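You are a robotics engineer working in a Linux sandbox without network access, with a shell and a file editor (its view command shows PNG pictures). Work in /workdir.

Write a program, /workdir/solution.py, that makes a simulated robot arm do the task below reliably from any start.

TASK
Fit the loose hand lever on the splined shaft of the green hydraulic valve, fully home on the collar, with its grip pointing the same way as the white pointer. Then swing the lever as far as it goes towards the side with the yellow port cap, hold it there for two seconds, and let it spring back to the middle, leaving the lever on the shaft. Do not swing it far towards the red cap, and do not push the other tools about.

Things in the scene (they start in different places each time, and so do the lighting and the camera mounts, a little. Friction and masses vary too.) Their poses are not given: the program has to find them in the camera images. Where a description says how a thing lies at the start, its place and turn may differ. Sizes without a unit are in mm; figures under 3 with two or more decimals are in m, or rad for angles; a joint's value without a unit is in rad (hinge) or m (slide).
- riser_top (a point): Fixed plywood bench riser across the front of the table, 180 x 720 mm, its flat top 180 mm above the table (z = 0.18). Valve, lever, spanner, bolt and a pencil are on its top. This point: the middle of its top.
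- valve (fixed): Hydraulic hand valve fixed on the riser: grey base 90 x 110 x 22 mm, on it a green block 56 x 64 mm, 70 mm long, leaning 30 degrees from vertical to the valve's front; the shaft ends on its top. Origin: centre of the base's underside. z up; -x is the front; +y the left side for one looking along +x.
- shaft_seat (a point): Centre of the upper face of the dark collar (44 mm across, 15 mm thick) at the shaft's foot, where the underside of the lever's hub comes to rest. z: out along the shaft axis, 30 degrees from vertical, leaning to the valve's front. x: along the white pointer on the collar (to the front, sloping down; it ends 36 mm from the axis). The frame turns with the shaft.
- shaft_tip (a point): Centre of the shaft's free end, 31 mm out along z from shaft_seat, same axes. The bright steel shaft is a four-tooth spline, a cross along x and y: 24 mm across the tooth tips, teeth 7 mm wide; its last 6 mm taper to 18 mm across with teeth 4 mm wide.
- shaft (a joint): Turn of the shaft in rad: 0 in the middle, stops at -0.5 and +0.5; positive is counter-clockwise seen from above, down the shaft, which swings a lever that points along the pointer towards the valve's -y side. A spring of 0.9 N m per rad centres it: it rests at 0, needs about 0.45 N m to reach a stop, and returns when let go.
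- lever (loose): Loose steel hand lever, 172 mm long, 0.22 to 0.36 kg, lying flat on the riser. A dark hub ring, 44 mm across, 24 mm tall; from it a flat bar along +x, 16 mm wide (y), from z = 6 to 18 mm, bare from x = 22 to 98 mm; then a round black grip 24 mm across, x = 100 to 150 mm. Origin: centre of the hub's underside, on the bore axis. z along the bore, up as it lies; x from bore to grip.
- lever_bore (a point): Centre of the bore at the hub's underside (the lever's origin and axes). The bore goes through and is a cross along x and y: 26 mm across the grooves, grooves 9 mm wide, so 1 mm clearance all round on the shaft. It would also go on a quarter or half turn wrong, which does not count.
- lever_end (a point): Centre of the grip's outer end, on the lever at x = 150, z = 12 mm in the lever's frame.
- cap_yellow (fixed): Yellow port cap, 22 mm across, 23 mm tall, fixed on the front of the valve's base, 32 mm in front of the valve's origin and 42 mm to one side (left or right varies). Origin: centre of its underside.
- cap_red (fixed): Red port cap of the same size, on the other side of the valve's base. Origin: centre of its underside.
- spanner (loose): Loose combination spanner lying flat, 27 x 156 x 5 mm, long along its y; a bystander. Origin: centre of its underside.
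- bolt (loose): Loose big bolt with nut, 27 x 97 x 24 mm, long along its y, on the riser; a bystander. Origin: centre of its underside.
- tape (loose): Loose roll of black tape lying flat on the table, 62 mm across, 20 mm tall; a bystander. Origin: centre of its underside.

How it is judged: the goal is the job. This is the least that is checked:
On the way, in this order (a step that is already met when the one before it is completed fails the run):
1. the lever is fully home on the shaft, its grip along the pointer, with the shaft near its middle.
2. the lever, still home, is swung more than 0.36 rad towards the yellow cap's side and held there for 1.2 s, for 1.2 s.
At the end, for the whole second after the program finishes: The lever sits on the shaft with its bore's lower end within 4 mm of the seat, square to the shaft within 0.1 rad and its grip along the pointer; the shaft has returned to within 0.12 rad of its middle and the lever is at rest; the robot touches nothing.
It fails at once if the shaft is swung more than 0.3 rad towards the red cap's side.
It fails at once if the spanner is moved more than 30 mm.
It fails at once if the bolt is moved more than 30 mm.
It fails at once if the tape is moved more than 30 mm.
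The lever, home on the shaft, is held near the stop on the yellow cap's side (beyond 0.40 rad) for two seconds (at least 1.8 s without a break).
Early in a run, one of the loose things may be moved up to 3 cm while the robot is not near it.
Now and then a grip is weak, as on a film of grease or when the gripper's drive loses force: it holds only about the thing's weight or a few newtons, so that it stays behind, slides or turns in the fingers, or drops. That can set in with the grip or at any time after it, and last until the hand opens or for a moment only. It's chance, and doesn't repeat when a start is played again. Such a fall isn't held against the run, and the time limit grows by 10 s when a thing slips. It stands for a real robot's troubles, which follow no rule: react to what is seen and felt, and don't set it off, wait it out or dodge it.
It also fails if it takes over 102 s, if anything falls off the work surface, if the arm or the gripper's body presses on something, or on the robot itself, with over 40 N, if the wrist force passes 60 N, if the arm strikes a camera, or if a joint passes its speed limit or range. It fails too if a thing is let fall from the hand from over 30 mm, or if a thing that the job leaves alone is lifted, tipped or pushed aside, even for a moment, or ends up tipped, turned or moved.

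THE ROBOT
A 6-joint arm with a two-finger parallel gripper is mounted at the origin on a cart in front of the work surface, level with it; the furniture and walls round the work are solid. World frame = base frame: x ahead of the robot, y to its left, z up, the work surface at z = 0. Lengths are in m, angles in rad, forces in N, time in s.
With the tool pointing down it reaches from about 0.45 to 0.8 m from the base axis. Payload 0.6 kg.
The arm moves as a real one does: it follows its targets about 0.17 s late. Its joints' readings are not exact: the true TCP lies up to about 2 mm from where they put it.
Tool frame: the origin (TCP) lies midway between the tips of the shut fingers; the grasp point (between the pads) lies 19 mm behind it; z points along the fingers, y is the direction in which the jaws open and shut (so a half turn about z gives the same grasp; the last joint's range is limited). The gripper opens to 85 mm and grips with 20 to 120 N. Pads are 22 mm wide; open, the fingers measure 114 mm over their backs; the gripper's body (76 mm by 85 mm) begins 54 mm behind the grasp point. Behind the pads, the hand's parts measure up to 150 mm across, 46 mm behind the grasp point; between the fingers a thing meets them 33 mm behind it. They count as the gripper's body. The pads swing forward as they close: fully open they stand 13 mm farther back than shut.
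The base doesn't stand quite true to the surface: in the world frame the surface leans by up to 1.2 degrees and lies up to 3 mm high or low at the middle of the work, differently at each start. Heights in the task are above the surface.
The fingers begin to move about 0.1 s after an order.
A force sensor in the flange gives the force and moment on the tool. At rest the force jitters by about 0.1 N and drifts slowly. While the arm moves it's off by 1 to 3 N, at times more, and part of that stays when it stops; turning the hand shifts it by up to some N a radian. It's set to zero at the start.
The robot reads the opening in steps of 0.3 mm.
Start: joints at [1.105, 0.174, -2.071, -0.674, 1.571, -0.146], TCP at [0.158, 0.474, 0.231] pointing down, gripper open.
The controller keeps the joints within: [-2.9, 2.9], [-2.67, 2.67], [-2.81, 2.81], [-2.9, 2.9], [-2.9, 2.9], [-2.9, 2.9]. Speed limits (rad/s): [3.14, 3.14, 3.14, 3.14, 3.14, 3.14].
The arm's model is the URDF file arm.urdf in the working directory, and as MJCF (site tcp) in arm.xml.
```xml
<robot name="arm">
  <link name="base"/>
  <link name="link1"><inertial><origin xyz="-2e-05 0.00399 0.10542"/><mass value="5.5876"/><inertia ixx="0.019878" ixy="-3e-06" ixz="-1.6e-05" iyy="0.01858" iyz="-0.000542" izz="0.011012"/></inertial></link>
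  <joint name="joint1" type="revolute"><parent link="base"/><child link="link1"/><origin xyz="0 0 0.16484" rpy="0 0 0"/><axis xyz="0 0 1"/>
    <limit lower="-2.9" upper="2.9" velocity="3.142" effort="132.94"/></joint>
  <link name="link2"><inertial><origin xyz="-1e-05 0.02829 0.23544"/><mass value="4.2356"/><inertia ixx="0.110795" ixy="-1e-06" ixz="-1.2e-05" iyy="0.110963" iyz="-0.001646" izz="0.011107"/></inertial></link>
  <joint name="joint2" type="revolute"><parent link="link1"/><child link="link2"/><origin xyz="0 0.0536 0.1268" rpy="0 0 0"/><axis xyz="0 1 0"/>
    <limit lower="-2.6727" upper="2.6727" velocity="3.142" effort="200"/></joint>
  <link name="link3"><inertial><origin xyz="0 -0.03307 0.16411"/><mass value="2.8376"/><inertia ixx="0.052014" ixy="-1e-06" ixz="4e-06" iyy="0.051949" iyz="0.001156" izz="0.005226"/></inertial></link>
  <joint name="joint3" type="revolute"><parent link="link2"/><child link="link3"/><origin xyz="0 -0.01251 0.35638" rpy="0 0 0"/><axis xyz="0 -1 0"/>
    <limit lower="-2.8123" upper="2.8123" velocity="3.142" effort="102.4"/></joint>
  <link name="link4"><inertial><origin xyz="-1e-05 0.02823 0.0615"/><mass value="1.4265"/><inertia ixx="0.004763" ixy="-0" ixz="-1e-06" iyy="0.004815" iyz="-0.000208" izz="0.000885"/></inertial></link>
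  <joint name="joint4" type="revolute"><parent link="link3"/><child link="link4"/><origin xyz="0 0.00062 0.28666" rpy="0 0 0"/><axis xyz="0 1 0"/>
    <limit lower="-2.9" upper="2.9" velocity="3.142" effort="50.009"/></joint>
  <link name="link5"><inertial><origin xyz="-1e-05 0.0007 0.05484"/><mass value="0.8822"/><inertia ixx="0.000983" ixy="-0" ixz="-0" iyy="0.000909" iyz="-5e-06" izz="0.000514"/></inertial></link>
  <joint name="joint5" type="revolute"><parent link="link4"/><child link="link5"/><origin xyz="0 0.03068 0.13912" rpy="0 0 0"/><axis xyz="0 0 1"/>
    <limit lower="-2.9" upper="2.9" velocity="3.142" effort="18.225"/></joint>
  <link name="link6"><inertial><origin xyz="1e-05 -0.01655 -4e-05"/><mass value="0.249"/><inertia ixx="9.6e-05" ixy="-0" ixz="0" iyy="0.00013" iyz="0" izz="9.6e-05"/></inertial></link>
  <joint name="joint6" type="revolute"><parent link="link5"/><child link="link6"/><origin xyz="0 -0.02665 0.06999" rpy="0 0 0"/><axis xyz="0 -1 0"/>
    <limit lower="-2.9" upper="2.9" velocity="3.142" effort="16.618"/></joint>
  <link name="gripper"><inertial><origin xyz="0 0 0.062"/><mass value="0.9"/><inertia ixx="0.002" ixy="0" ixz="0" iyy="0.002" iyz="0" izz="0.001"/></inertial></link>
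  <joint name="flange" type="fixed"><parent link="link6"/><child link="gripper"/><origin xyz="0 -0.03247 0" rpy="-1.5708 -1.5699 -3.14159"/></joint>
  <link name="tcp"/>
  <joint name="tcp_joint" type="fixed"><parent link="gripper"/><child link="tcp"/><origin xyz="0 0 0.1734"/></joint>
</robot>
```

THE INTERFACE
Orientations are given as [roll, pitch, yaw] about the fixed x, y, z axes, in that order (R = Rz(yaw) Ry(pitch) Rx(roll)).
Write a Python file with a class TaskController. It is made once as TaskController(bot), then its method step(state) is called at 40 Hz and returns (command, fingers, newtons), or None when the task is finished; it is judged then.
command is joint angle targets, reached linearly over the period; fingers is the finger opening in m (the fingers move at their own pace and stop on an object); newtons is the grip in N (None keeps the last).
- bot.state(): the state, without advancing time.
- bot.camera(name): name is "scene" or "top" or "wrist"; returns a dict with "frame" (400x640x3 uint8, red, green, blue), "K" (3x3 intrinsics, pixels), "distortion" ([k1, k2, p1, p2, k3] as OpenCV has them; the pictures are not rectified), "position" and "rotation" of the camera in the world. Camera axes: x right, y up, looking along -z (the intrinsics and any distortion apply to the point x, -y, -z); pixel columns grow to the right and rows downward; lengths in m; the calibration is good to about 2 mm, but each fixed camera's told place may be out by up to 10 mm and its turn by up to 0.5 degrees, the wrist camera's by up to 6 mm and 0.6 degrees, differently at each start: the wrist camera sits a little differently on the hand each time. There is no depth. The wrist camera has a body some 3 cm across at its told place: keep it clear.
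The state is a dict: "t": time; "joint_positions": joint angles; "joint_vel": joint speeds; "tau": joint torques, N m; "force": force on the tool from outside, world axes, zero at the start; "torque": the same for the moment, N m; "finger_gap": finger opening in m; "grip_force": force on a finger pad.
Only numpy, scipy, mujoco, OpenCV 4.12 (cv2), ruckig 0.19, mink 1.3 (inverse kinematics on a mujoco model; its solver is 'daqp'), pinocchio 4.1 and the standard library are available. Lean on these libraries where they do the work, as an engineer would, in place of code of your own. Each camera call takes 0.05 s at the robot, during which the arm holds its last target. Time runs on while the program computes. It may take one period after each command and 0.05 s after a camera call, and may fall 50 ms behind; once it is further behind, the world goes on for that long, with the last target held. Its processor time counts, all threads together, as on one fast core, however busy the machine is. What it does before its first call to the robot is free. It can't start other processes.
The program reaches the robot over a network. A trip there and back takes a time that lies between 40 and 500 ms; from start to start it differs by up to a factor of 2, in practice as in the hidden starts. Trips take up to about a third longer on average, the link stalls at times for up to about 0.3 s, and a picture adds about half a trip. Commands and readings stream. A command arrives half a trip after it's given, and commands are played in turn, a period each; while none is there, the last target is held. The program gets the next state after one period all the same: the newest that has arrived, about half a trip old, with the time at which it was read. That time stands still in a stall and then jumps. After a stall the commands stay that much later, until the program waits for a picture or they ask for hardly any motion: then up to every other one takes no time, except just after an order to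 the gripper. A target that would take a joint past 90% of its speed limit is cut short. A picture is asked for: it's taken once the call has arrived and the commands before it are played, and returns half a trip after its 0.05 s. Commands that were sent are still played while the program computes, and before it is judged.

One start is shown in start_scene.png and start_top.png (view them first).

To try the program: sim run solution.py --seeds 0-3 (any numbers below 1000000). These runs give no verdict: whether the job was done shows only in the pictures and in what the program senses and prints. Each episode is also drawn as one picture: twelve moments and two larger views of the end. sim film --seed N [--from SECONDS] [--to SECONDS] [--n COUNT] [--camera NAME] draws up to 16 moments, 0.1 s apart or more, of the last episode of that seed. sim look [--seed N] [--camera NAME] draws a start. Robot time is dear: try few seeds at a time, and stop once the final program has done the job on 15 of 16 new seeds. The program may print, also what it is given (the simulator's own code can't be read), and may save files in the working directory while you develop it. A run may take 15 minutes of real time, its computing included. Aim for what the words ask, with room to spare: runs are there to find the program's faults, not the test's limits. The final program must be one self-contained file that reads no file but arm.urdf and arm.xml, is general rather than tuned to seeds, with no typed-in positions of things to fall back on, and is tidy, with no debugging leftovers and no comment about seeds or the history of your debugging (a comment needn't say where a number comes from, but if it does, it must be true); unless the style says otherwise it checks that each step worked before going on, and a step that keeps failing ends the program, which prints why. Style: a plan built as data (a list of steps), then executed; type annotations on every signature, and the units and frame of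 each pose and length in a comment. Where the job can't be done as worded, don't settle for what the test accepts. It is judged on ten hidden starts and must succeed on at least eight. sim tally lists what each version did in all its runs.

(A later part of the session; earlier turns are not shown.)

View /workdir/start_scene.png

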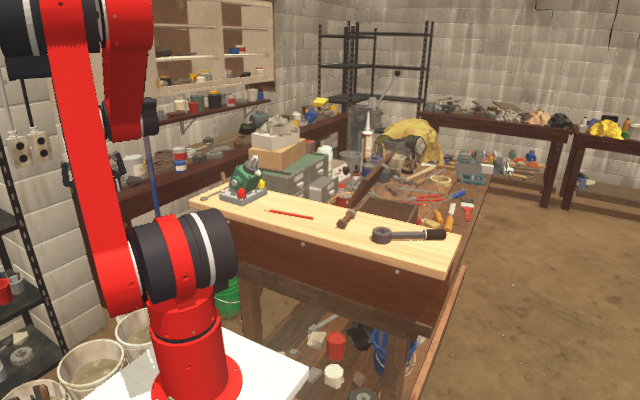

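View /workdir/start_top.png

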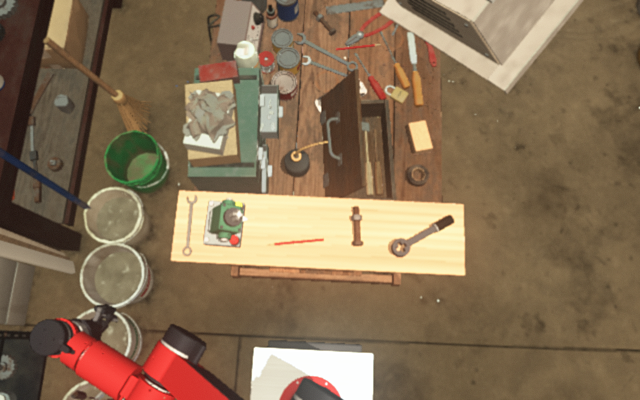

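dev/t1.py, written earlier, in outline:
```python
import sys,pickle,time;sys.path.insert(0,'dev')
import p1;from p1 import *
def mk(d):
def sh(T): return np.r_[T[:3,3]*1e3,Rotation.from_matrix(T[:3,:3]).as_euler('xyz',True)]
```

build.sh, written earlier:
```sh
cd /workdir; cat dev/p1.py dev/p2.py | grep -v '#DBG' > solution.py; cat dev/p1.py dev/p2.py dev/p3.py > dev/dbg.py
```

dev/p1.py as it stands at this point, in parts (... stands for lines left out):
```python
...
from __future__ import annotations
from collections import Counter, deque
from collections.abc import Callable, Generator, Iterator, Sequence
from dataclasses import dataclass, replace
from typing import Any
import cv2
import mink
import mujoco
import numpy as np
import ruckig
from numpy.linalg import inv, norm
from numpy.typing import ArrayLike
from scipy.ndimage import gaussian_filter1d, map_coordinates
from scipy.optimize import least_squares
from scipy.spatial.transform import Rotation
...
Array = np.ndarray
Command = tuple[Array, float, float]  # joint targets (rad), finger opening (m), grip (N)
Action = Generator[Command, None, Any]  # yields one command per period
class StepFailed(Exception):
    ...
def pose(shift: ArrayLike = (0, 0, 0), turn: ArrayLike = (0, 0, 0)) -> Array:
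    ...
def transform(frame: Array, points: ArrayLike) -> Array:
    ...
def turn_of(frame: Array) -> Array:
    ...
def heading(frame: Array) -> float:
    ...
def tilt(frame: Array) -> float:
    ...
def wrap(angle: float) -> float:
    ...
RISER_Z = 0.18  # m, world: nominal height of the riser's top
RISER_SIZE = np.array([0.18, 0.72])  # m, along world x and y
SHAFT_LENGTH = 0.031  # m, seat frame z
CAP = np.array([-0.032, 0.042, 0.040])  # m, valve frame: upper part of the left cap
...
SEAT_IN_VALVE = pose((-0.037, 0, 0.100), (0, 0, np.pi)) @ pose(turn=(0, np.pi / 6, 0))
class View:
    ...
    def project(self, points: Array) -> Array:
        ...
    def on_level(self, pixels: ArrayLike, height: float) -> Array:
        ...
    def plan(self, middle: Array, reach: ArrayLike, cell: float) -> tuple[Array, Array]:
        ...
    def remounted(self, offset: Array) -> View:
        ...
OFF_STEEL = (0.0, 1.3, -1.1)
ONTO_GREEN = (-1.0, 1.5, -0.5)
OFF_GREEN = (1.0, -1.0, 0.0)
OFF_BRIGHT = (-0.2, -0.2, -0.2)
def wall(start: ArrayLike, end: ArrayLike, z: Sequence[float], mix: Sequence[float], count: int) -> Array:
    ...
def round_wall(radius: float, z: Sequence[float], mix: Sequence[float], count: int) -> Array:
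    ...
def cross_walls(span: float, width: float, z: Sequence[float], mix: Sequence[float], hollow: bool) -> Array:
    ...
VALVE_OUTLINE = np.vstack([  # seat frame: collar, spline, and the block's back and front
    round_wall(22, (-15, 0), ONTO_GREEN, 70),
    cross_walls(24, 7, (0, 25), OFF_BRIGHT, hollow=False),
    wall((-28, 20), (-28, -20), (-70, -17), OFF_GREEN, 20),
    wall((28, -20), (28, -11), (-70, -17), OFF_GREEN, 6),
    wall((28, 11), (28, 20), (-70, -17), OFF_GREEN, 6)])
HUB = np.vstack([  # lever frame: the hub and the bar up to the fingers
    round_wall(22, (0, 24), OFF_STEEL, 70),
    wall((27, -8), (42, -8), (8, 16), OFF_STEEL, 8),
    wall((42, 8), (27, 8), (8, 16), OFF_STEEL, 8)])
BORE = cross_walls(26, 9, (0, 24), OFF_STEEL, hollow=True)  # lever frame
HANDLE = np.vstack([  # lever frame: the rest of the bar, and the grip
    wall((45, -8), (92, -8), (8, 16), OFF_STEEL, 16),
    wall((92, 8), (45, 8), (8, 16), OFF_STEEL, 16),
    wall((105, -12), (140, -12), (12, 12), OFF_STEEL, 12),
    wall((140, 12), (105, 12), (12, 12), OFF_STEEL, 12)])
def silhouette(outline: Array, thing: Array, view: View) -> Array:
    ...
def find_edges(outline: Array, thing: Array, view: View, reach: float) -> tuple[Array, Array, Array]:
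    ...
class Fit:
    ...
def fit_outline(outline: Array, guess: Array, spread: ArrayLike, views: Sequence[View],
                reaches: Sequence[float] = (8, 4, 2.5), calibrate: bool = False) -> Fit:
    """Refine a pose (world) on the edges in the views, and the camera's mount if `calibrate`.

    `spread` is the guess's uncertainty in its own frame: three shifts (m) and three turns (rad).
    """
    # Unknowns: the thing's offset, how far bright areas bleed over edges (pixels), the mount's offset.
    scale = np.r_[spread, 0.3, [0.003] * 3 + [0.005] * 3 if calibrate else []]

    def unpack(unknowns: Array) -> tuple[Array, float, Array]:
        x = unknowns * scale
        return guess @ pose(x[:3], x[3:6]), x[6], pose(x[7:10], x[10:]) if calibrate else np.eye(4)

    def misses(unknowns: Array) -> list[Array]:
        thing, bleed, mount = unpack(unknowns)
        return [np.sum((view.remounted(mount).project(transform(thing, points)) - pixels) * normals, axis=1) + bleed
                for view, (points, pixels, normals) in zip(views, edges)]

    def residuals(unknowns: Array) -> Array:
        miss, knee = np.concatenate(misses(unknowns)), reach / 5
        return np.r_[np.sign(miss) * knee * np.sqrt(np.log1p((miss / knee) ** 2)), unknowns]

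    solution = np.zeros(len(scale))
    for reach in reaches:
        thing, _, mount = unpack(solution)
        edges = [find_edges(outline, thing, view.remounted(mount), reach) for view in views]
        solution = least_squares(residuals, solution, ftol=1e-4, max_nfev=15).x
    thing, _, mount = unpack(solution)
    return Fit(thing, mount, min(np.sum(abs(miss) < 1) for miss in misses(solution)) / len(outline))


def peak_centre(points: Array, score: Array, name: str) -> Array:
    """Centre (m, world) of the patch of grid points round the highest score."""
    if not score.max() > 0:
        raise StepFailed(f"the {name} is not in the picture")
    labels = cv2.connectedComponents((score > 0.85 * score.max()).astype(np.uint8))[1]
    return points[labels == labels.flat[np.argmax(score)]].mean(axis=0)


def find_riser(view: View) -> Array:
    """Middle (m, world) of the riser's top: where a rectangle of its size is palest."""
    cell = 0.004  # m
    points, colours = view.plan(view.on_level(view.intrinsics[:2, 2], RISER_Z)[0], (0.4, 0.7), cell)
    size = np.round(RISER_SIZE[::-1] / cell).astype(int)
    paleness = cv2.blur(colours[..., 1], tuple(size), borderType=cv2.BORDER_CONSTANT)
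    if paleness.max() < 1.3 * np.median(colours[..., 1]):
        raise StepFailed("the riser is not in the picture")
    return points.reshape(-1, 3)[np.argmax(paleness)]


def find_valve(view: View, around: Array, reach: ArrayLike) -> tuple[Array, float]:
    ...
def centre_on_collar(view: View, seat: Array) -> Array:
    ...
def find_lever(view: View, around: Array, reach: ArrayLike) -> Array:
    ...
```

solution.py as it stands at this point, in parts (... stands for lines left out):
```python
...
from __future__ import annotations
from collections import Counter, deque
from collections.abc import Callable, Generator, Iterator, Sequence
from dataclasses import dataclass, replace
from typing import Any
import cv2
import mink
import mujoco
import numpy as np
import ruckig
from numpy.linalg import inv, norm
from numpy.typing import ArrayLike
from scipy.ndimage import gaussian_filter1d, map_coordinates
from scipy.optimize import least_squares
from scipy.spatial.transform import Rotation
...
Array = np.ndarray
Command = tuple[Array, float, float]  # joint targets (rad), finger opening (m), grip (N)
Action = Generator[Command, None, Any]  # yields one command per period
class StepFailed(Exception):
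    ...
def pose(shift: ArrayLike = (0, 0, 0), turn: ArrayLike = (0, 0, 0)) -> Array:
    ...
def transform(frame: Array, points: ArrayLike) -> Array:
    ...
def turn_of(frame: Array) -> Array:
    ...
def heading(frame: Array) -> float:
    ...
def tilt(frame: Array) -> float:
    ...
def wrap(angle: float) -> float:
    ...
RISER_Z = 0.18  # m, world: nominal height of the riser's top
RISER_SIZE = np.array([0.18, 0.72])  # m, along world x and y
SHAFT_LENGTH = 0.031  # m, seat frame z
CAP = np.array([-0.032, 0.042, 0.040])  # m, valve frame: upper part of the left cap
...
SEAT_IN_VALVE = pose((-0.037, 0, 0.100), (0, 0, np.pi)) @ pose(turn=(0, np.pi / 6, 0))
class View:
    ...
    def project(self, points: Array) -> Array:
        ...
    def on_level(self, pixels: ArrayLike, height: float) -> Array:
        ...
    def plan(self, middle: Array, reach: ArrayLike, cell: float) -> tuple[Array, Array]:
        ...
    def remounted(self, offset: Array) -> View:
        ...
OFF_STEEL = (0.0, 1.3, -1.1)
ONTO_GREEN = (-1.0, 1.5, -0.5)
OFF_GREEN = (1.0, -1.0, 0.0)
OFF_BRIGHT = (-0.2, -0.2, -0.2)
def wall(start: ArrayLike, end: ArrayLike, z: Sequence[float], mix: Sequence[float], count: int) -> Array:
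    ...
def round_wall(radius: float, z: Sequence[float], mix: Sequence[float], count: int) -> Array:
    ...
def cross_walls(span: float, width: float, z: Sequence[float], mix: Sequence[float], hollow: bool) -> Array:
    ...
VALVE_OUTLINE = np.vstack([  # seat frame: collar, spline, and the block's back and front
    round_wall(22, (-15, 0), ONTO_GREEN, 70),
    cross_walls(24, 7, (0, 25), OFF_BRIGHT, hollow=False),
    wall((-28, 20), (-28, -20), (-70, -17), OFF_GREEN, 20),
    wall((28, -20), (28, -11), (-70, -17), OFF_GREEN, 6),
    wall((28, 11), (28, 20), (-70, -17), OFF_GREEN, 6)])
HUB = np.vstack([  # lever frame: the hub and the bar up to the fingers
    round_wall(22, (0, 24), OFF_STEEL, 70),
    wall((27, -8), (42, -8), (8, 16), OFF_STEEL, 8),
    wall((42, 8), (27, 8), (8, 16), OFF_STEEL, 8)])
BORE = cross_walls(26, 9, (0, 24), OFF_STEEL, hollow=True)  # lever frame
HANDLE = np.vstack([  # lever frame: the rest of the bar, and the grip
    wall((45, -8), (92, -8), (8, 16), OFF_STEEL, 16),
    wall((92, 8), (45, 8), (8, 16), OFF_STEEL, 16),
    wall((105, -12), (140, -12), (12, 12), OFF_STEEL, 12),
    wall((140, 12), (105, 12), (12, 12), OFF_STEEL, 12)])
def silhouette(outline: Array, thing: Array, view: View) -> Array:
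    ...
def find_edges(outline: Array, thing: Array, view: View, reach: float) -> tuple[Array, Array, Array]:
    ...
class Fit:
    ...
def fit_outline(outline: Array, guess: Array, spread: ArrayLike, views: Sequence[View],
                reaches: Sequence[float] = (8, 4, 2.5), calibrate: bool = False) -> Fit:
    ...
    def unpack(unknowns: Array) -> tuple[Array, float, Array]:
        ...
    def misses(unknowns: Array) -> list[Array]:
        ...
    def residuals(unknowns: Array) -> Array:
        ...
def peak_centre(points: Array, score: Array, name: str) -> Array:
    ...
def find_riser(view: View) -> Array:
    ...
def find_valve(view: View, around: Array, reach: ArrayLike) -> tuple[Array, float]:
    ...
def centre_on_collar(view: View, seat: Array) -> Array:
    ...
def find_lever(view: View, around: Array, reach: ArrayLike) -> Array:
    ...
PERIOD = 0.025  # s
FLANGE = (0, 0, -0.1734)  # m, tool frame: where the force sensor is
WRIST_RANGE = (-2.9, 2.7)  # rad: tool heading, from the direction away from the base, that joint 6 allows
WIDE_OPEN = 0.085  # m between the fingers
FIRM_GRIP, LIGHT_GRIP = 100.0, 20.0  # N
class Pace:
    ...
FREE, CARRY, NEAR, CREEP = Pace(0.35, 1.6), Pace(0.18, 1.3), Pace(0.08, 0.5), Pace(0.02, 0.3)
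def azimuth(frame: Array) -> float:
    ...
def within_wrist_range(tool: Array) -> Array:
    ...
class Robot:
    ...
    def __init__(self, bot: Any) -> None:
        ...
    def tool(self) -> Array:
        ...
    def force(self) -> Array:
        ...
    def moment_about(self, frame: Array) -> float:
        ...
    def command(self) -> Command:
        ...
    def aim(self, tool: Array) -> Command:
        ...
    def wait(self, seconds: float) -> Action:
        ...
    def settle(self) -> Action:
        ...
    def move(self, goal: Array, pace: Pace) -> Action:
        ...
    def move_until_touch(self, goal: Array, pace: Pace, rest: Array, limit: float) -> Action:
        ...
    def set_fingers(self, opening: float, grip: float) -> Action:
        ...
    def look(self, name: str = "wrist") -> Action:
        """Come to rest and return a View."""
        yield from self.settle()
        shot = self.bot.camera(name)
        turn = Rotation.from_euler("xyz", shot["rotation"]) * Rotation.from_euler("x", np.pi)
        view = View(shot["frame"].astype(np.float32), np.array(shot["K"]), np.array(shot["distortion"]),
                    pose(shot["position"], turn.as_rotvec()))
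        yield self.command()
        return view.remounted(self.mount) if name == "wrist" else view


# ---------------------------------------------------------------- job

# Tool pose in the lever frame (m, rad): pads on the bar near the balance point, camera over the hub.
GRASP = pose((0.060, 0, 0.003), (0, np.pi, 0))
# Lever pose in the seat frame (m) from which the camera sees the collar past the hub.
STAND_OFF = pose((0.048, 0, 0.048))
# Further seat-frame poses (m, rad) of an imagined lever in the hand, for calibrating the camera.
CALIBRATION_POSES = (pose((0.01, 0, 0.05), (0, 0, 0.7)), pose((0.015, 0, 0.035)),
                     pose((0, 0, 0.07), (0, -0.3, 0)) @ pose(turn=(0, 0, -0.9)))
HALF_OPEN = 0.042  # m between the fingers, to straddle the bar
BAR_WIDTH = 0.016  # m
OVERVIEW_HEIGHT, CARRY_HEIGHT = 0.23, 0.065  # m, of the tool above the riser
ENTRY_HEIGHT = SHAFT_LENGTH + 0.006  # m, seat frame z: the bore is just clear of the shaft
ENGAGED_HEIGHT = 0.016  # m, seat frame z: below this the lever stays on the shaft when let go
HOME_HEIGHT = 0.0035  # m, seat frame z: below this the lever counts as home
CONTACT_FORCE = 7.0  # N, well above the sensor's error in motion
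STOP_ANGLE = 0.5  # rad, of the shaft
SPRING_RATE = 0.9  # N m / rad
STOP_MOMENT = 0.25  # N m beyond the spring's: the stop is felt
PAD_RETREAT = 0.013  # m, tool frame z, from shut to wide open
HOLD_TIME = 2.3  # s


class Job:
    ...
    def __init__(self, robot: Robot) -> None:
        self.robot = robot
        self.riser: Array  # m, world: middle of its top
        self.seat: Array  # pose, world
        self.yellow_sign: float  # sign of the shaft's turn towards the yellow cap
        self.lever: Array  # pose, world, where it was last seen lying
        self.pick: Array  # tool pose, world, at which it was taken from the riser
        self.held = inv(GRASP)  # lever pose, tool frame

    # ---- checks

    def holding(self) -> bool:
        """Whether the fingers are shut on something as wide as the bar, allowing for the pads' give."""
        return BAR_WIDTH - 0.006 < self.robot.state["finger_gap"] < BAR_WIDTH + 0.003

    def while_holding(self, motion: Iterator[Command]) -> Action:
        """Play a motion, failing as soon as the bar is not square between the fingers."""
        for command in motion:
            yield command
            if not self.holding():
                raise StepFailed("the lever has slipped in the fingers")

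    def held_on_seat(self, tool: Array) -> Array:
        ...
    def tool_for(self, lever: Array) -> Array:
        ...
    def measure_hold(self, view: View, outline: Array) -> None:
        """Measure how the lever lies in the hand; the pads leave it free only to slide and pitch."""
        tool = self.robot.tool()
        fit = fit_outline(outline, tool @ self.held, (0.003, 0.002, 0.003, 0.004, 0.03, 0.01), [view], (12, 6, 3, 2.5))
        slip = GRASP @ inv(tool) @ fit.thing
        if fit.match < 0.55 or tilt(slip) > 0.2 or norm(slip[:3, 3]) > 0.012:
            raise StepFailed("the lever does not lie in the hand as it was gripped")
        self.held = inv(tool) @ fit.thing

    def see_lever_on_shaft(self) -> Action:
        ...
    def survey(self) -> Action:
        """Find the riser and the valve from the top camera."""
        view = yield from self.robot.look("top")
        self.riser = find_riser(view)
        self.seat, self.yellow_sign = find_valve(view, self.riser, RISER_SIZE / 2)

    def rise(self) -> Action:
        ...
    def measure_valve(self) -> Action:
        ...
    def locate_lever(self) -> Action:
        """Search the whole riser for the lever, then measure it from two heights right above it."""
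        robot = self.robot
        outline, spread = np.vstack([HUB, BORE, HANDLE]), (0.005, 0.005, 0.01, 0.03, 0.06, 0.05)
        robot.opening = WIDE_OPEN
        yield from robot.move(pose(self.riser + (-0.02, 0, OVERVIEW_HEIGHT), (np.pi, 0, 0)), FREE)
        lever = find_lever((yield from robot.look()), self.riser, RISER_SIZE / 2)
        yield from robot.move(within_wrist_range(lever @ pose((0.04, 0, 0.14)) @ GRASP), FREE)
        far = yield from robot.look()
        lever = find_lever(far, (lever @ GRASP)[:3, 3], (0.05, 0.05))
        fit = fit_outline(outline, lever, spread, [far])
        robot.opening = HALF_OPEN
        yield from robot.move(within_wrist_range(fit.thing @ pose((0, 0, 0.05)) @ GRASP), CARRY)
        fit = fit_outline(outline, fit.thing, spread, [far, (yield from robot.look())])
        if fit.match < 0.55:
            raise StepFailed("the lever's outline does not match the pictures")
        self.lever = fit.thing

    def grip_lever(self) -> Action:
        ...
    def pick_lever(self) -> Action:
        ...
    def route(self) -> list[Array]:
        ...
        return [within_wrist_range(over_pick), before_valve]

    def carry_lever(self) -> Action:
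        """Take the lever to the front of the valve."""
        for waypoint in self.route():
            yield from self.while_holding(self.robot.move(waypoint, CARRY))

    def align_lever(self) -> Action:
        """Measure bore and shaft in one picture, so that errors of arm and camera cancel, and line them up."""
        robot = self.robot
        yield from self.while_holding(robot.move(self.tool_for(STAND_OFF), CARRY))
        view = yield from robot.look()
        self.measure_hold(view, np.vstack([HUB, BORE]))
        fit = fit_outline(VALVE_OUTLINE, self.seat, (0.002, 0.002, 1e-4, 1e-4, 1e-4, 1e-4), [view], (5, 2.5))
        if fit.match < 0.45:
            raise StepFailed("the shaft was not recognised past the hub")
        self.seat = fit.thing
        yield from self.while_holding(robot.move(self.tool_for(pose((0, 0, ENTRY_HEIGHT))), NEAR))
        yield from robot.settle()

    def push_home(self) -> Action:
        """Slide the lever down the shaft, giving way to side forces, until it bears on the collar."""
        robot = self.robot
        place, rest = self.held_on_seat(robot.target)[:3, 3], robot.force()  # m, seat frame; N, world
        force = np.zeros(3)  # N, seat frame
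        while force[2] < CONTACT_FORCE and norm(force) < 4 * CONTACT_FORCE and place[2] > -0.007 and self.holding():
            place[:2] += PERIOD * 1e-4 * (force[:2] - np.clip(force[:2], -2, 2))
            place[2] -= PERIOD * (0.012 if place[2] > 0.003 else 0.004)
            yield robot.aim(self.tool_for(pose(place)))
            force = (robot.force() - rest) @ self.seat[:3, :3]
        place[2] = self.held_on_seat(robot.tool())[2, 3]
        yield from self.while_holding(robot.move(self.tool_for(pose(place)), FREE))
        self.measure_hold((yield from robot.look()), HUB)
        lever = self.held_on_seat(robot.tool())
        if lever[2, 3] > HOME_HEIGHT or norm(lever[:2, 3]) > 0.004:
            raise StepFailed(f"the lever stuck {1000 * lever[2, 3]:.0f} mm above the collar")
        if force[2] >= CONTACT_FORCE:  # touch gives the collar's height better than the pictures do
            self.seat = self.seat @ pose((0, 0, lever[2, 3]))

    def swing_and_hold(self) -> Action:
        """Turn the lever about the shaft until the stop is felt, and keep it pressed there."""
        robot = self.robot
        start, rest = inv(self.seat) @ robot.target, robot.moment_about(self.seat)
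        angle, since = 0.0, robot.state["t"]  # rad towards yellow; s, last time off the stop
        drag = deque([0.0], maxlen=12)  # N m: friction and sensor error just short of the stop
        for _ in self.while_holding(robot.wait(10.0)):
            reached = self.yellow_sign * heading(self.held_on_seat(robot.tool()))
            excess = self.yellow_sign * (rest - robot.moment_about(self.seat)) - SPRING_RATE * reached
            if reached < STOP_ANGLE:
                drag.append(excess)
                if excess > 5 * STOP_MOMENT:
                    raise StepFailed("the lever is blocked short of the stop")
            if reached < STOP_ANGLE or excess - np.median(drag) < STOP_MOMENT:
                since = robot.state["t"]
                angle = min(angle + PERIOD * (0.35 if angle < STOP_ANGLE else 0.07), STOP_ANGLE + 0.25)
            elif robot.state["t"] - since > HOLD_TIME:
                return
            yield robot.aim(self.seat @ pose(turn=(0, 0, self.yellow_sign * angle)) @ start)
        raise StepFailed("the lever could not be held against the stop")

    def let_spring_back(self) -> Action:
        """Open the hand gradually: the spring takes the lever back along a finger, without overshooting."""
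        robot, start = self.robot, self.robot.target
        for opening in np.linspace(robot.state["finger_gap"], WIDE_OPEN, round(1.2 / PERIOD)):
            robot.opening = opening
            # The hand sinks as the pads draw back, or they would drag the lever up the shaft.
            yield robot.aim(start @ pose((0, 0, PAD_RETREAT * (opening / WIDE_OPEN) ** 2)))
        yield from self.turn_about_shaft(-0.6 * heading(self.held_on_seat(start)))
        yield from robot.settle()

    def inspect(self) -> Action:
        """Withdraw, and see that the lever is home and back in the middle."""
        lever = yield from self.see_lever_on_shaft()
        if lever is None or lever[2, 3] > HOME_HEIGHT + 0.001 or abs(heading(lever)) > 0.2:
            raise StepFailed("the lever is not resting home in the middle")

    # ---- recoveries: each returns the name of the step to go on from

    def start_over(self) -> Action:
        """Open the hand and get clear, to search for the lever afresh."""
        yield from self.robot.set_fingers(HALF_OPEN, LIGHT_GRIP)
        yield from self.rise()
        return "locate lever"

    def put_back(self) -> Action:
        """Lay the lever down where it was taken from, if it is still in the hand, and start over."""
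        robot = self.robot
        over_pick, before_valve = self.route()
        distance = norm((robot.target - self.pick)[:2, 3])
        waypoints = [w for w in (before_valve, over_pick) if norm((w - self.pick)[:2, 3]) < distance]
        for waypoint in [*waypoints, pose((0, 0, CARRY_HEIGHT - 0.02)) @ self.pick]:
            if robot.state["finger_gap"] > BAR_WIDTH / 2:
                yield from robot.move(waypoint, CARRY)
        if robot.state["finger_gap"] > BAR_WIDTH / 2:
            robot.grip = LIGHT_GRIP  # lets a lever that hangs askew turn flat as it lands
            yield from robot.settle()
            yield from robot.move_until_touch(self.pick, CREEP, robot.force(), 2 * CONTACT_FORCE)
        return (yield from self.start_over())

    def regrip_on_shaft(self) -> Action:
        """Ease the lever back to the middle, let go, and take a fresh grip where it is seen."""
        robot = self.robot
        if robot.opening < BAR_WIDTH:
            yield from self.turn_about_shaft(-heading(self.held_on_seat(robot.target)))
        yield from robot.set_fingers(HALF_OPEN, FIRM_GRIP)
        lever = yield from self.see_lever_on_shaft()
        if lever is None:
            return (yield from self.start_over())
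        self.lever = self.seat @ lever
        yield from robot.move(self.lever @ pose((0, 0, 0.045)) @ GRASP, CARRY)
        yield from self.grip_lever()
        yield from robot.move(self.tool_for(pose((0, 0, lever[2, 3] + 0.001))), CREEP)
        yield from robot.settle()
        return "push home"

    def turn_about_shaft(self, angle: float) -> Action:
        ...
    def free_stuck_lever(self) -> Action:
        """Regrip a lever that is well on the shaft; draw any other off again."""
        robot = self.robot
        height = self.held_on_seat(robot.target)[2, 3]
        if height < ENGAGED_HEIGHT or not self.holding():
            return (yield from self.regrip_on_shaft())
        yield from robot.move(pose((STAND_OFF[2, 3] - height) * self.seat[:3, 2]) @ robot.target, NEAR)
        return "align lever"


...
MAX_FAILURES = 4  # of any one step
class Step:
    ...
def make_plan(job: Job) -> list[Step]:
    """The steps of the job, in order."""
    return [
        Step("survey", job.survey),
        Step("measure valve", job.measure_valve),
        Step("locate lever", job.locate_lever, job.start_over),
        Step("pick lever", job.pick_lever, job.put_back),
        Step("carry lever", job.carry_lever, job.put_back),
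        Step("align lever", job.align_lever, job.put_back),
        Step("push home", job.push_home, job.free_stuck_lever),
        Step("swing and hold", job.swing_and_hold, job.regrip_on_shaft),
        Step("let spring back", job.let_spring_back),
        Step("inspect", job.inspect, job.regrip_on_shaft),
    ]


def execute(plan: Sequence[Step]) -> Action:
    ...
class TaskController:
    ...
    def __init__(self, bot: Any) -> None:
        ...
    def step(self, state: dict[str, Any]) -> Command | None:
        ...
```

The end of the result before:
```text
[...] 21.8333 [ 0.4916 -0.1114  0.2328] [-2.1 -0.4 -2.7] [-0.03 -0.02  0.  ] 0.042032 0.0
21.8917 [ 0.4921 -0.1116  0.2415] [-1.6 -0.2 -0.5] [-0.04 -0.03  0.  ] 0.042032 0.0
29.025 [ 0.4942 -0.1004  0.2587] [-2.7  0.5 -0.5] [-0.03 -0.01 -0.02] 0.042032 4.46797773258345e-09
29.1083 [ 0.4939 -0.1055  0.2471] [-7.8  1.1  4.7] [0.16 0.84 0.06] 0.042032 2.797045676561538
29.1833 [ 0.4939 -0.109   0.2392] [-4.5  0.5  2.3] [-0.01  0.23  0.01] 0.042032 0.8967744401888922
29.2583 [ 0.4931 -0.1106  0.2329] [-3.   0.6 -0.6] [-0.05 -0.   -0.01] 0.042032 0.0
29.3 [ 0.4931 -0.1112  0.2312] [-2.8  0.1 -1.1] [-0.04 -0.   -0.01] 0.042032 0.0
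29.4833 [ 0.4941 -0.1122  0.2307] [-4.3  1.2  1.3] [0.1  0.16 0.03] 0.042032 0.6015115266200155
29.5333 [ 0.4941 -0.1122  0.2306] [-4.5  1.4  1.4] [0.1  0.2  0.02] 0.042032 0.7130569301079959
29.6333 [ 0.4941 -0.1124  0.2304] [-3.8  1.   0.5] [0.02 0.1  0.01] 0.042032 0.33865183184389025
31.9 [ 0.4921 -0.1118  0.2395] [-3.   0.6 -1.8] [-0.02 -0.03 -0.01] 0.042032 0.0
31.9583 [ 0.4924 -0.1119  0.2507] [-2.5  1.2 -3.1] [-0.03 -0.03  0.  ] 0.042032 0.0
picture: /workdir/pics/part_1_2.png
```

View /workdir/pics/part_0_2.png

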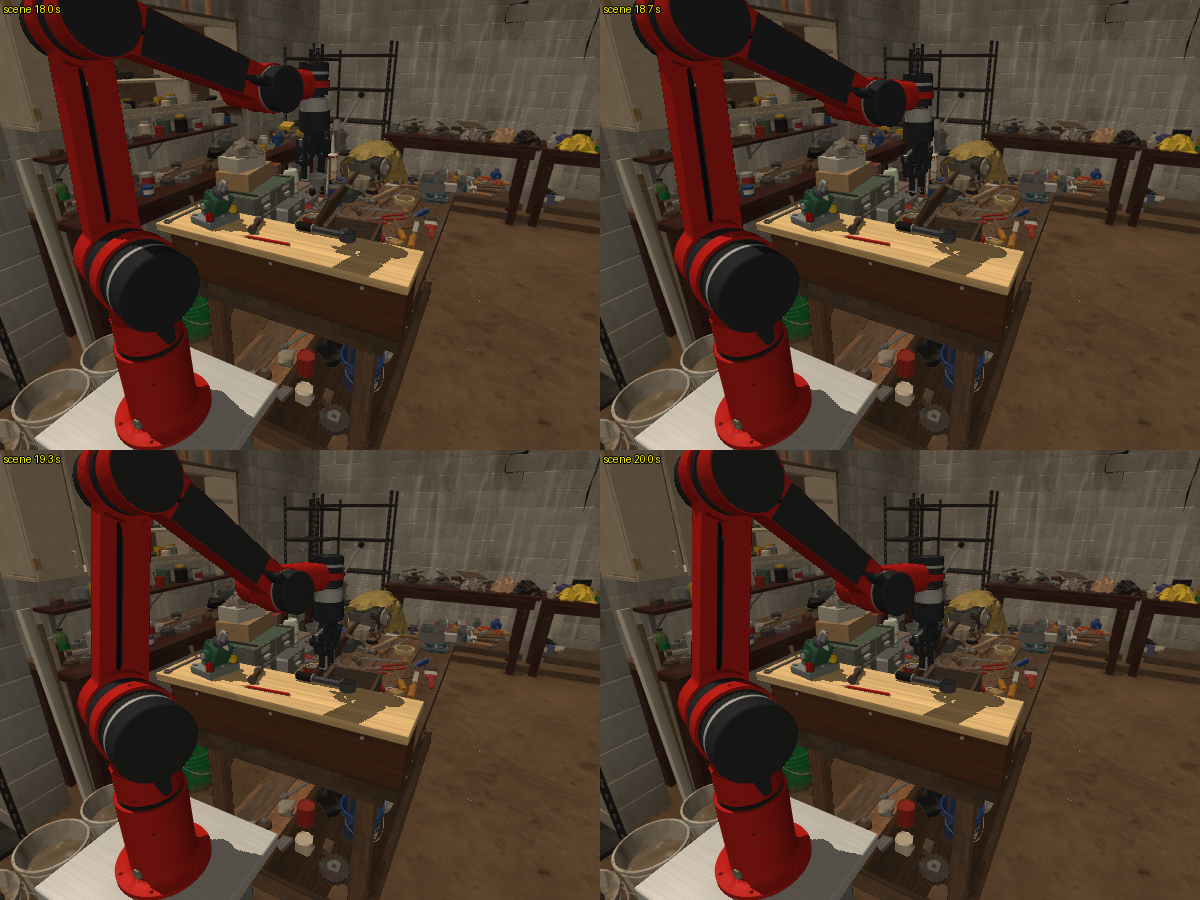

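```bash
cd /workdir; python3 - <<'E'
def cut(s,a,b,new):
    i=s.index(a);j=s.index(b,i) if b else len(s);return s[:i]+new+s[j:]
def rep(s,a,b):
    assert a in s,a;return s.replace(a,b)
s=open('dev/p1.py').read()
s=cut(s,"    # Unknowns: the thing","    def residuals",'''    # Unknowns, each in units of its uncertainty: the thing's offset, how far bright areas bleed over
    # edges (pixels), each picture's shift through the arm's own errors (pixels), the mount's offset.
    shift = 0.4 if len(views) > 1 else 0.0
    scale = np.r_[spread, 0.3, [shift] * 2 * len(views), [0.003] * 3 + [0.005] * 3 if calibrate else []]

    def poses(unknowns: Array) -> tuple[Array, Array]:
        x = unknowns * scale
        return guess @ pose(x[:3], x[3:6]), pose(x[-6:-3], x[-3:]) if calibrate else np.eye(4)

    def misses(unknowns: Array) -> list[Array]:
        thing, mount = poses(unknowns)
        bleed, *shifts = (unknowns * scale)[6:7 + 2 * len(views)]
        return [np.sum((view.remounted(mount).project(transform(thing, points)) + shift - pixels) * normals, 1) + bleed
                for view, shift, (points, pixels, normals) in zip(views, np.reshape(shifts, (-1, 2)), edges)]

''')
s=s.replace("    shift = 0.4 if","    jitter = 0.4 if").replace("[shift] * 2","[jitter] * 2").replace("thing, _, mount = unpack(","thing, mount = poses(")
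s=cut(s,"def find_riser","    size = np.round",'''def find_riser(view: View, around: Array, reach: ArrayLike, cell: float) -> Array:
    """Middle (m, world) of the riser's top: where a rectangle of its size is palest.

    The search covers `reach` (m, world x and y) round `around` (m, world) in steps of `cell` (m).
    """
    points, colours = view.plan(around, RISER_SIZE / 2 + reach, cell)
''')
s=rep(s,"paleness.max() < 1.3 * np.median(colours[..., 1])","paleness.max() < 1.15 * np.mean(colours[..., 1])")
s=rep(s,"    size = np.round","    size = np.round") 
open('dev/p1.py','w').write(s)

s=open('dev/p2.py').read()
s=rep(s,"find_riser(view)","find_riser(view, view.on_level(view.intrinsics[:2, 2], RISER_Z)[0], (0.3, 0.3), 0.004)")
s=rep(s,"pose((0.048, 0, 0.048))","pose((0.044, 0, 0.058))")
s=rep(s,"HALF_OPEN = 0.042","HALF_OPEN = 0.031")
s=rep(s,"ENTRY_HEIGHT =","HOVER_HEIGHT = 0.085  # m, lever frame z: the fingers are above the clutter behind the riser\nHAND_ROOM = 0.068  # m, world x: what the upright hand needs between its middle and the riser's back edge\nENTRY_HEIGHT =")
s=rep(s,"HOME_HEIGHT = 0.0035  # m, seat frame z: below this the lever counts as home","SEAT_TOLERANCE = 0.005  # m, seat frame z: how far from where it was seen the collar may be felt\nREST_HEIGHT = 0.004  # m, seat frame z: limit for the bore of the released lever, which droops in its play")
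s=rep(s,"STOP_ANGLE = 0.5  # rad, of the shaft\n","STOP_ANGLE = 0.5  # rad, of the shaft; the lever goes further by the play in the spline\n")
s=rep(s,"(0.35 if angle < STOP_ANGLE else 0.07)","(0.35 if angle < STOP_ANGLE + 0.06 else 0.045)")
s=rep(s,"        self.held = inv(GRASP)  # lever pose, tool frame\n","        self.held = inv(GRASP)  # lever pose, tool frame\n        self.dangling = False  # whether an end of the lever may hang far below the fingers\n")
s=rep(s,"    def while_holding",'''    def hand_empty(self) -> bool:
        """Whether the fingers are open, or shut on nothing."""
        return self.robot.opening > 0 or self.robot.state["finger_gap"] < BAR_WIDTH / 2

    def while_holding''')
s=cut(s,"        slip = GRASP @ inv(tool)","        self.held = inv(tool)",'''        slip = inv(tool @ self.held) @ fit.thing  # pose, in the lever's frame as last known
        log('hold', slip, fit.match, self.robot.state['grip_force'])  #DBG
        self.dangling = fit.match < 0.5 or tilt(slip) > 0.25
        if self.dangling or tilt(slip) > 0.08 or norm(slip[:3, 3]) > 0.005:
            raise StepFailed("the lever does not lie in the hand as it was gripped")
        if self.robot.state["grip_force"] < FIRM_GRIP / 4:
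            raise StepFailed("the grip has lost its force")
''')
s=cut(s,"        lever = find_lever((yield from robot.look()), self.riser","    def route",'''        view = yield from robot.look()
        self.riser = find_riser(view, self.riser, (0.04, 0.04), 0.002)
        log('riser', self.riser * 1e3)  #DBG
        self.lever = find_lever(view, self.riser, RISER_SIZE / 2)

    def measure_lever(self) -> Action:
        """Fit the lever's pose to pictures from two heights right above it."""
        robot = self.robot
        outline, spread = np.vstack([HUB, BORE, HANDLE]), (0.005, 0.005, 0.01, 0.03, 0.06, 0.05)
        robot.opening = WIDE_OPEN
        yield from robot.move(within_wrist_range(self.lever @ pose((0.04, 0, 0.15)) @ GRASP), FREE)
        far = yield from robot.look()
        fit = fit_outline(outline, find_lever(far, (self.lever @ GRASP)[:3, 3], (0.05, 0.05)), spread, [far])
        log('lever', fit.thing, fit.match)  #DBG
        robot.opening = HALF_OPEN
        yield from robot.move(within_wrist_range(fit.thing @ pose((0.01, 0, HOVER_HEIGHT)) @ GRASP), CARRY)
        fit = fit_outline(outline, fit.thing, spread, [far, (yield from robot.look())])
        log('lever', fit.thing, fit.match)  #DBG
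        if fit.match < 0.5:
            raise StepFailed("the lever's outline does not match the pictures")
        self.lever = fit.thing

    def straddle_bar(self, grasp: Array) -> Action:
        """Lower the half-open fingers round the bar, to a tool pose (world)."""
        robot, rest = self.robot, self.robot.force()
        if ((yield from robot.move_until_touch(grasp @ pose((0, 0, -0.02)), NEAR, rest, CONTACT_FORCE))
                or (yield from robot.move_until_touch(grasp, CREEP, rest, CONTACT_FORCE))):
            if norm((robot.target - grasp)[:3, 3]) > 0.004:
                raise StepFailed("the fingers met something on their way round the bar")
            yield from robot.move(robot.target @ pose((0, 0, -0.003)), NEAR)

    def draw_lever_forward(self) -> Action:
        """Slide a lever that lies too far back for the upright hand to the riser's middle line."""
        robot = self.robot
        grasp = within_wrist_range(self.lever @ GRASP)
        behind = grasp[0, 3] - self.riser[0]  # m, world x
        lacking = behind + HAND_ROOM - RISER_SIZE[0] / 2  # m, world x
        if lacking <= 0:
            return
        # The hand leans about the bar towards the robot, and grips higher to keep its near finger off the wood.
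        lean = min(0.08 + 8 * lacking, 0.35)  # rad
        grasp = pose((0, 0, 0.015 * lean)) @ grasp @ pose(turn=(-np.sign(grasp[0, 1]) * lean, 0, 0))
        grasp = grasp @ pose((0, transform(inv(grasp) @ self.lever, (GRASP[0, 3], 0, 0.012))[1], 0))
        yield from robot.move(grasp @ pose((0, 0, -HOVER_HEIGHT)), CARRY)
        yield from self.straddle_bar(grasp)
        yield from robot.set_fingers(0.0, LIGHT_GRIP)
        log('draw', lean, robot.state['finger_gap'], robot.force())  #DBG
        if self.hand_empty():
            raise StepFailed("the fingers did not shut on the bar")
        slide = pose((-behind, 0, 0))  # m, world
        if (yield from robot.move_until_touch(slide @ robot.target, NEAR, robot.force(), 3 * CONTACT_FORCE)):
            raise StepFailed("the lever would not slide")
        yield from robot.set_fingers(HALF_OPEN, LIGHT_GRIP)
        yield from robot.move(robot.target @ pose((0, 0, -HOVER_HEIGHT)), CARRY)
        self.lever = slide @ self.lever
        yield from self.measure_lever()
        if (self.lever @ GRASP)[0, 3] - self.riser[0] > behind - lacking:
            raise StepFailed("the lever stayed behind")

    def grip_lever(self) -> Action:
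        """Take the bar firmly where the lever was last seen."""
        yield from self.straddle_bar(within_wrist_range(self.lever @ GRASP))
        yield from self.robot.set_fingers(0.0, FIRM_GRIP)
        self.held, self.dangling = inv(GRASP), False
        log('grip', self.robot.state['finger_gap'], self.robot.state['grip_force'])  #DBG
        if not self.holding():
            raise StepFailed("the fingers did not shut on the bar")

    def pick_lever(self) -> Action:
        """Grip the lever, lift it, and see that it came along."""
        self.pick = within_wrist_range(self.lever @ GRASP)
        yield from self.grip_lever()
        yield from self.while_holding(self.robot.move(pose((0, 0, LIFT_HEIGHT)) @ self.pick, NEAR))
        self.measure_hold((yield from self.robot.look()), np.vstack([HUB, BORE]))

''')
s=rep(s,'''for the lever, then measure it from two heights right above it."""
        robot = self.robot
        outline, spread = np.vstack([HUB, BORE, HANDLE]), (0.005, 0.005, 0.01, 0.03, 0.06, 0.05)
''','''for the lever with the wrist camera."""
        robot = self.robot
''')
s=rep(s,"OVERVIEW_HEIGHT, CARRY_HEIGHT = 0.23, 0.065","OVERVIEW_HEIGHT, CARRY_HEIGHT, LIFT_HEIGHT = 0.23, 0.065, 0.04")
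s=rep(s,"so that errors of arm and camera cancel, and line them up.","so that the errors of arm and camera cancel.")
s=rep(s,"fit.match < 0.45","fit.match < 0.3")
s=cut(s,"        yield from self.while_holding(robot.move(self.tool_for(pose((0, 0, ENTRY","    def push_home",'''
    def approach_shaft(self) -> Action:
        """Bring the bore in line with the shaft, just off its tip."""
        yield from self.while_holding(self.robot.move(self.tool_for(pose((0, 0, ENTRY_HEIGHT))), NEAR))
        yield from self.while_holding(self.robot.settle())

''')
s=rep(s,"def align_lever","def sight_shaft")
s=cut(s,"        if lever[2, 3] > HOME_HEIGHT or","    def swing_and",'''        if force[2] < CONTACT_FORCE or abs(lever[2, 3]) > SEAT_TOLERANCE or norm(lever[:2, 3]) > 0.004:
            raise StepFailed("the lever did not come to bear on the collar")
        self.seat = self.seat @ pose((0, 0, lever[2, 3]))  # touch gives the height better than pictures do

''')
s=rep(s,"HOME_HEIGHT + 0.001","REST_HEIGHT")
s=rep(s,'''held_on_seat(start)))
        yield from robot.settle()
''','''held_on_seat(start)))
        yield from robot.settle()
        if robot.state["finger_gap"] < WIDE_OPEN - 0.01:
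            raise StepFailed("the hand did not open")
''')
s=cut(s,"        for waypoint in [*waypoints","            robot.grip = LIGHT",'''        higher = pose((0, 0, LIFT_HEIGHT if self.dangling else 0))  # m, world: a hanging end clears the tools
        for waypoint in [*waypoints, pose((0, 0, LIFT_HEIGHT)) @ self.pick]:
            if distance > 0.005 and not self.hand_empty():
                yield from robot.move(higher @ waypoint, CARRY)
        if not self.hand_empty():
''')
s=rep(s,"if robot.opening < BAR_WIDTH:","if not self.hand_empty():")
s=rep(s,"lever[2, 3] + 0.001","lever[2, 3] + 0.002")
s=rep(s,"ENGAGED_HEIGHT or not self.holding()","ENGAGED_HEIGHT or self.hand_empty()")
s=rep(s,'return "align lever"','return "sight shaft"')
s=rep(s,'''        Step("align lever", job.align_lever, job.put_back),
''','''        Step("sight shaft", job.sight_shaft, job.put_back),
        Step("approach shaft", job.approach_shaft, job.free_stuck_lever),
''')
s=rep(s,'''        Step("pick lever"''','''        Step("measure lever", job.measure_lever, job.start_over),
        Step("draw lever forward", job.draw_lever_forward, job.start_over),
        Step("pick lever"''')
s=rep(s,"job.let_spring_back)","job.let_spring_back, job.regrip_on_shaft)")
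open('dev/p2.py','w').write(s)
E
sh dev/build.sh
cat > dev/t4.py <<'E'
import sys,pickle,glob,time;sys.path.insert(0,'dev')
from t1 import *
p1.log=lambda *a:0
for f in sorted(glob.glob('dev/run_*.pkl')):
    S,T,L=pickle.load(open(f,'rb'));V=[mk(s[2]) for s in S]
    r=find_riser(V[0],V[0].on_level(V[0].intrinsics[:2,2],.18)[0],(.3,.3),.004);s,_=find_valve(V[0],r,RISER_SIZE/2)
    s,_=find_valve(V[1],(s@inv(SEAT_IN_VALVE))[:3,3],(.075,.11));sp=(.008,)*3+(.01,.01,.1)
    g=fit_outline(VALVE_OUTLINE,centre_on_collar(V[1],s),sp,V[1:2])
    s=pose(g.thing[:3,3],(0,0,heading(g.thing)-heading(s)))@pose(turn=turn_of(s))
    t=time.time();g=fit_outline(VALVE_OUTLINE,s,sp,V[1:5],(14,10,6,4,2.5),True);print(f,sh(g.thing),sh(g.mount),round(g.match,2),round(time.time()-t,2))
    V=[v.remounted(g.mount) for v in V];r2=find_riser(V[5],r,(.04,.04),.002)
    l=find_lever(V[5],r2,RISER_SIZE/2);l=find_lever(V[6],transform(l,(.06,0,0)),(.05,.05));o=np.vstack([HUB,BORE,HANDLE]);sp=(0.005, 0.005, 0.01, 0.03, 0.06, 0.05)
    l=fit_outline(o,l,sp,V[6:7]);l=fit_outline(o,l.thing,sp,V[6:8]);print('   ',r*1e3,r2*1e3,sh(l.thing),l.match)
    a,b=[min(T,key=lambda x:abs(x[1]['t']-S[k][0]-.4)) for k in (7,8)]
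    print('    weight',b[1]['force']-a[1]['force'],(b[1]['torque']-a[1]['torque'])@b[3][:3,:3]*1e3)
E
python3 dev/t4.py
```

```text
dev/run_43a20994.pkl [455.85  59.45 282.1   -0.2   29.59 -80.01] [-4.64  5.32 -2.04 -0.18  0.04  0.01] 0.69 0.24
    [441.58   0.96 180.  ] [433.58   0.96 180.  ] [ 448.47 -125.75  179.56    0.38    0.21  -76.3 ] 0.9894736842105263
    weight [ 0.16  0.05 -4.37] [ -1.97 -75.73  11.  ]
dev/run_5ee149f6.pkl [425.1  208.73 274.74   0.39  29.28 -88.73] [-1.4  -0.01 -3.14  0.16  0.12  0.13] 0.82 0.23
    [425.36   6.8  180.  ] [433.36  -7.2  180.  ] [ 426.33 -104.76  177.5     0.22   -0.38  -83.58] 0.9842105263157894
    weight [-0.2   0.33 -3.36] [ 45.43 -47.33  -6.26]
dev/run_74a5c457.pkl [434.61 201.22 280.99  -0.43  30.07 -88.75] [ 0.53 -2.19 -2.52  0.08  0.24  0.13] 0.83 0.22
    [430.11  -6.23 180.  ] [436.11  -4.23 180.  ] [ 462.26 -266.46  175.92    0.37   -0.69  112.33] 0.968421052631579
    weight [ 0.23  0.21 -4.47] [-15.79 -36.32   0.19]
dev/run_b90f7a47.pkl [ 430.75  197.66  286.99    0.01   30.17 -105.03] [-3.66 -1.64 -2.3   0.2   0.5   0.13] 0.75 0.24
    [439.92   1.25 180.  ] [433.92   5.25 180.  ] [ 444.3  -194.7   181.47   -0.26    0.54  -87.61] 0.968421052631579
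    weight [-0.3  -0.05 -3.92] [-11.45 -41.67   7.03]
dev/run_f8867e0b.pkl [ 426.96  175.74  283.01    0.06   30.74 -103.57] [-3.02 -2.37 -4.45  0.09  0.23  0.14] 0.79 0.21
    [444.04   2.17 180.  ] [434.04   0.17 180.  ] [ 493.96 -171.62  177.08    0.44   -1.08   89.34] 0.9842105263157894
    weight [ 3.72 -2.   -1.53] [-39.81 268.58  23.15]
```

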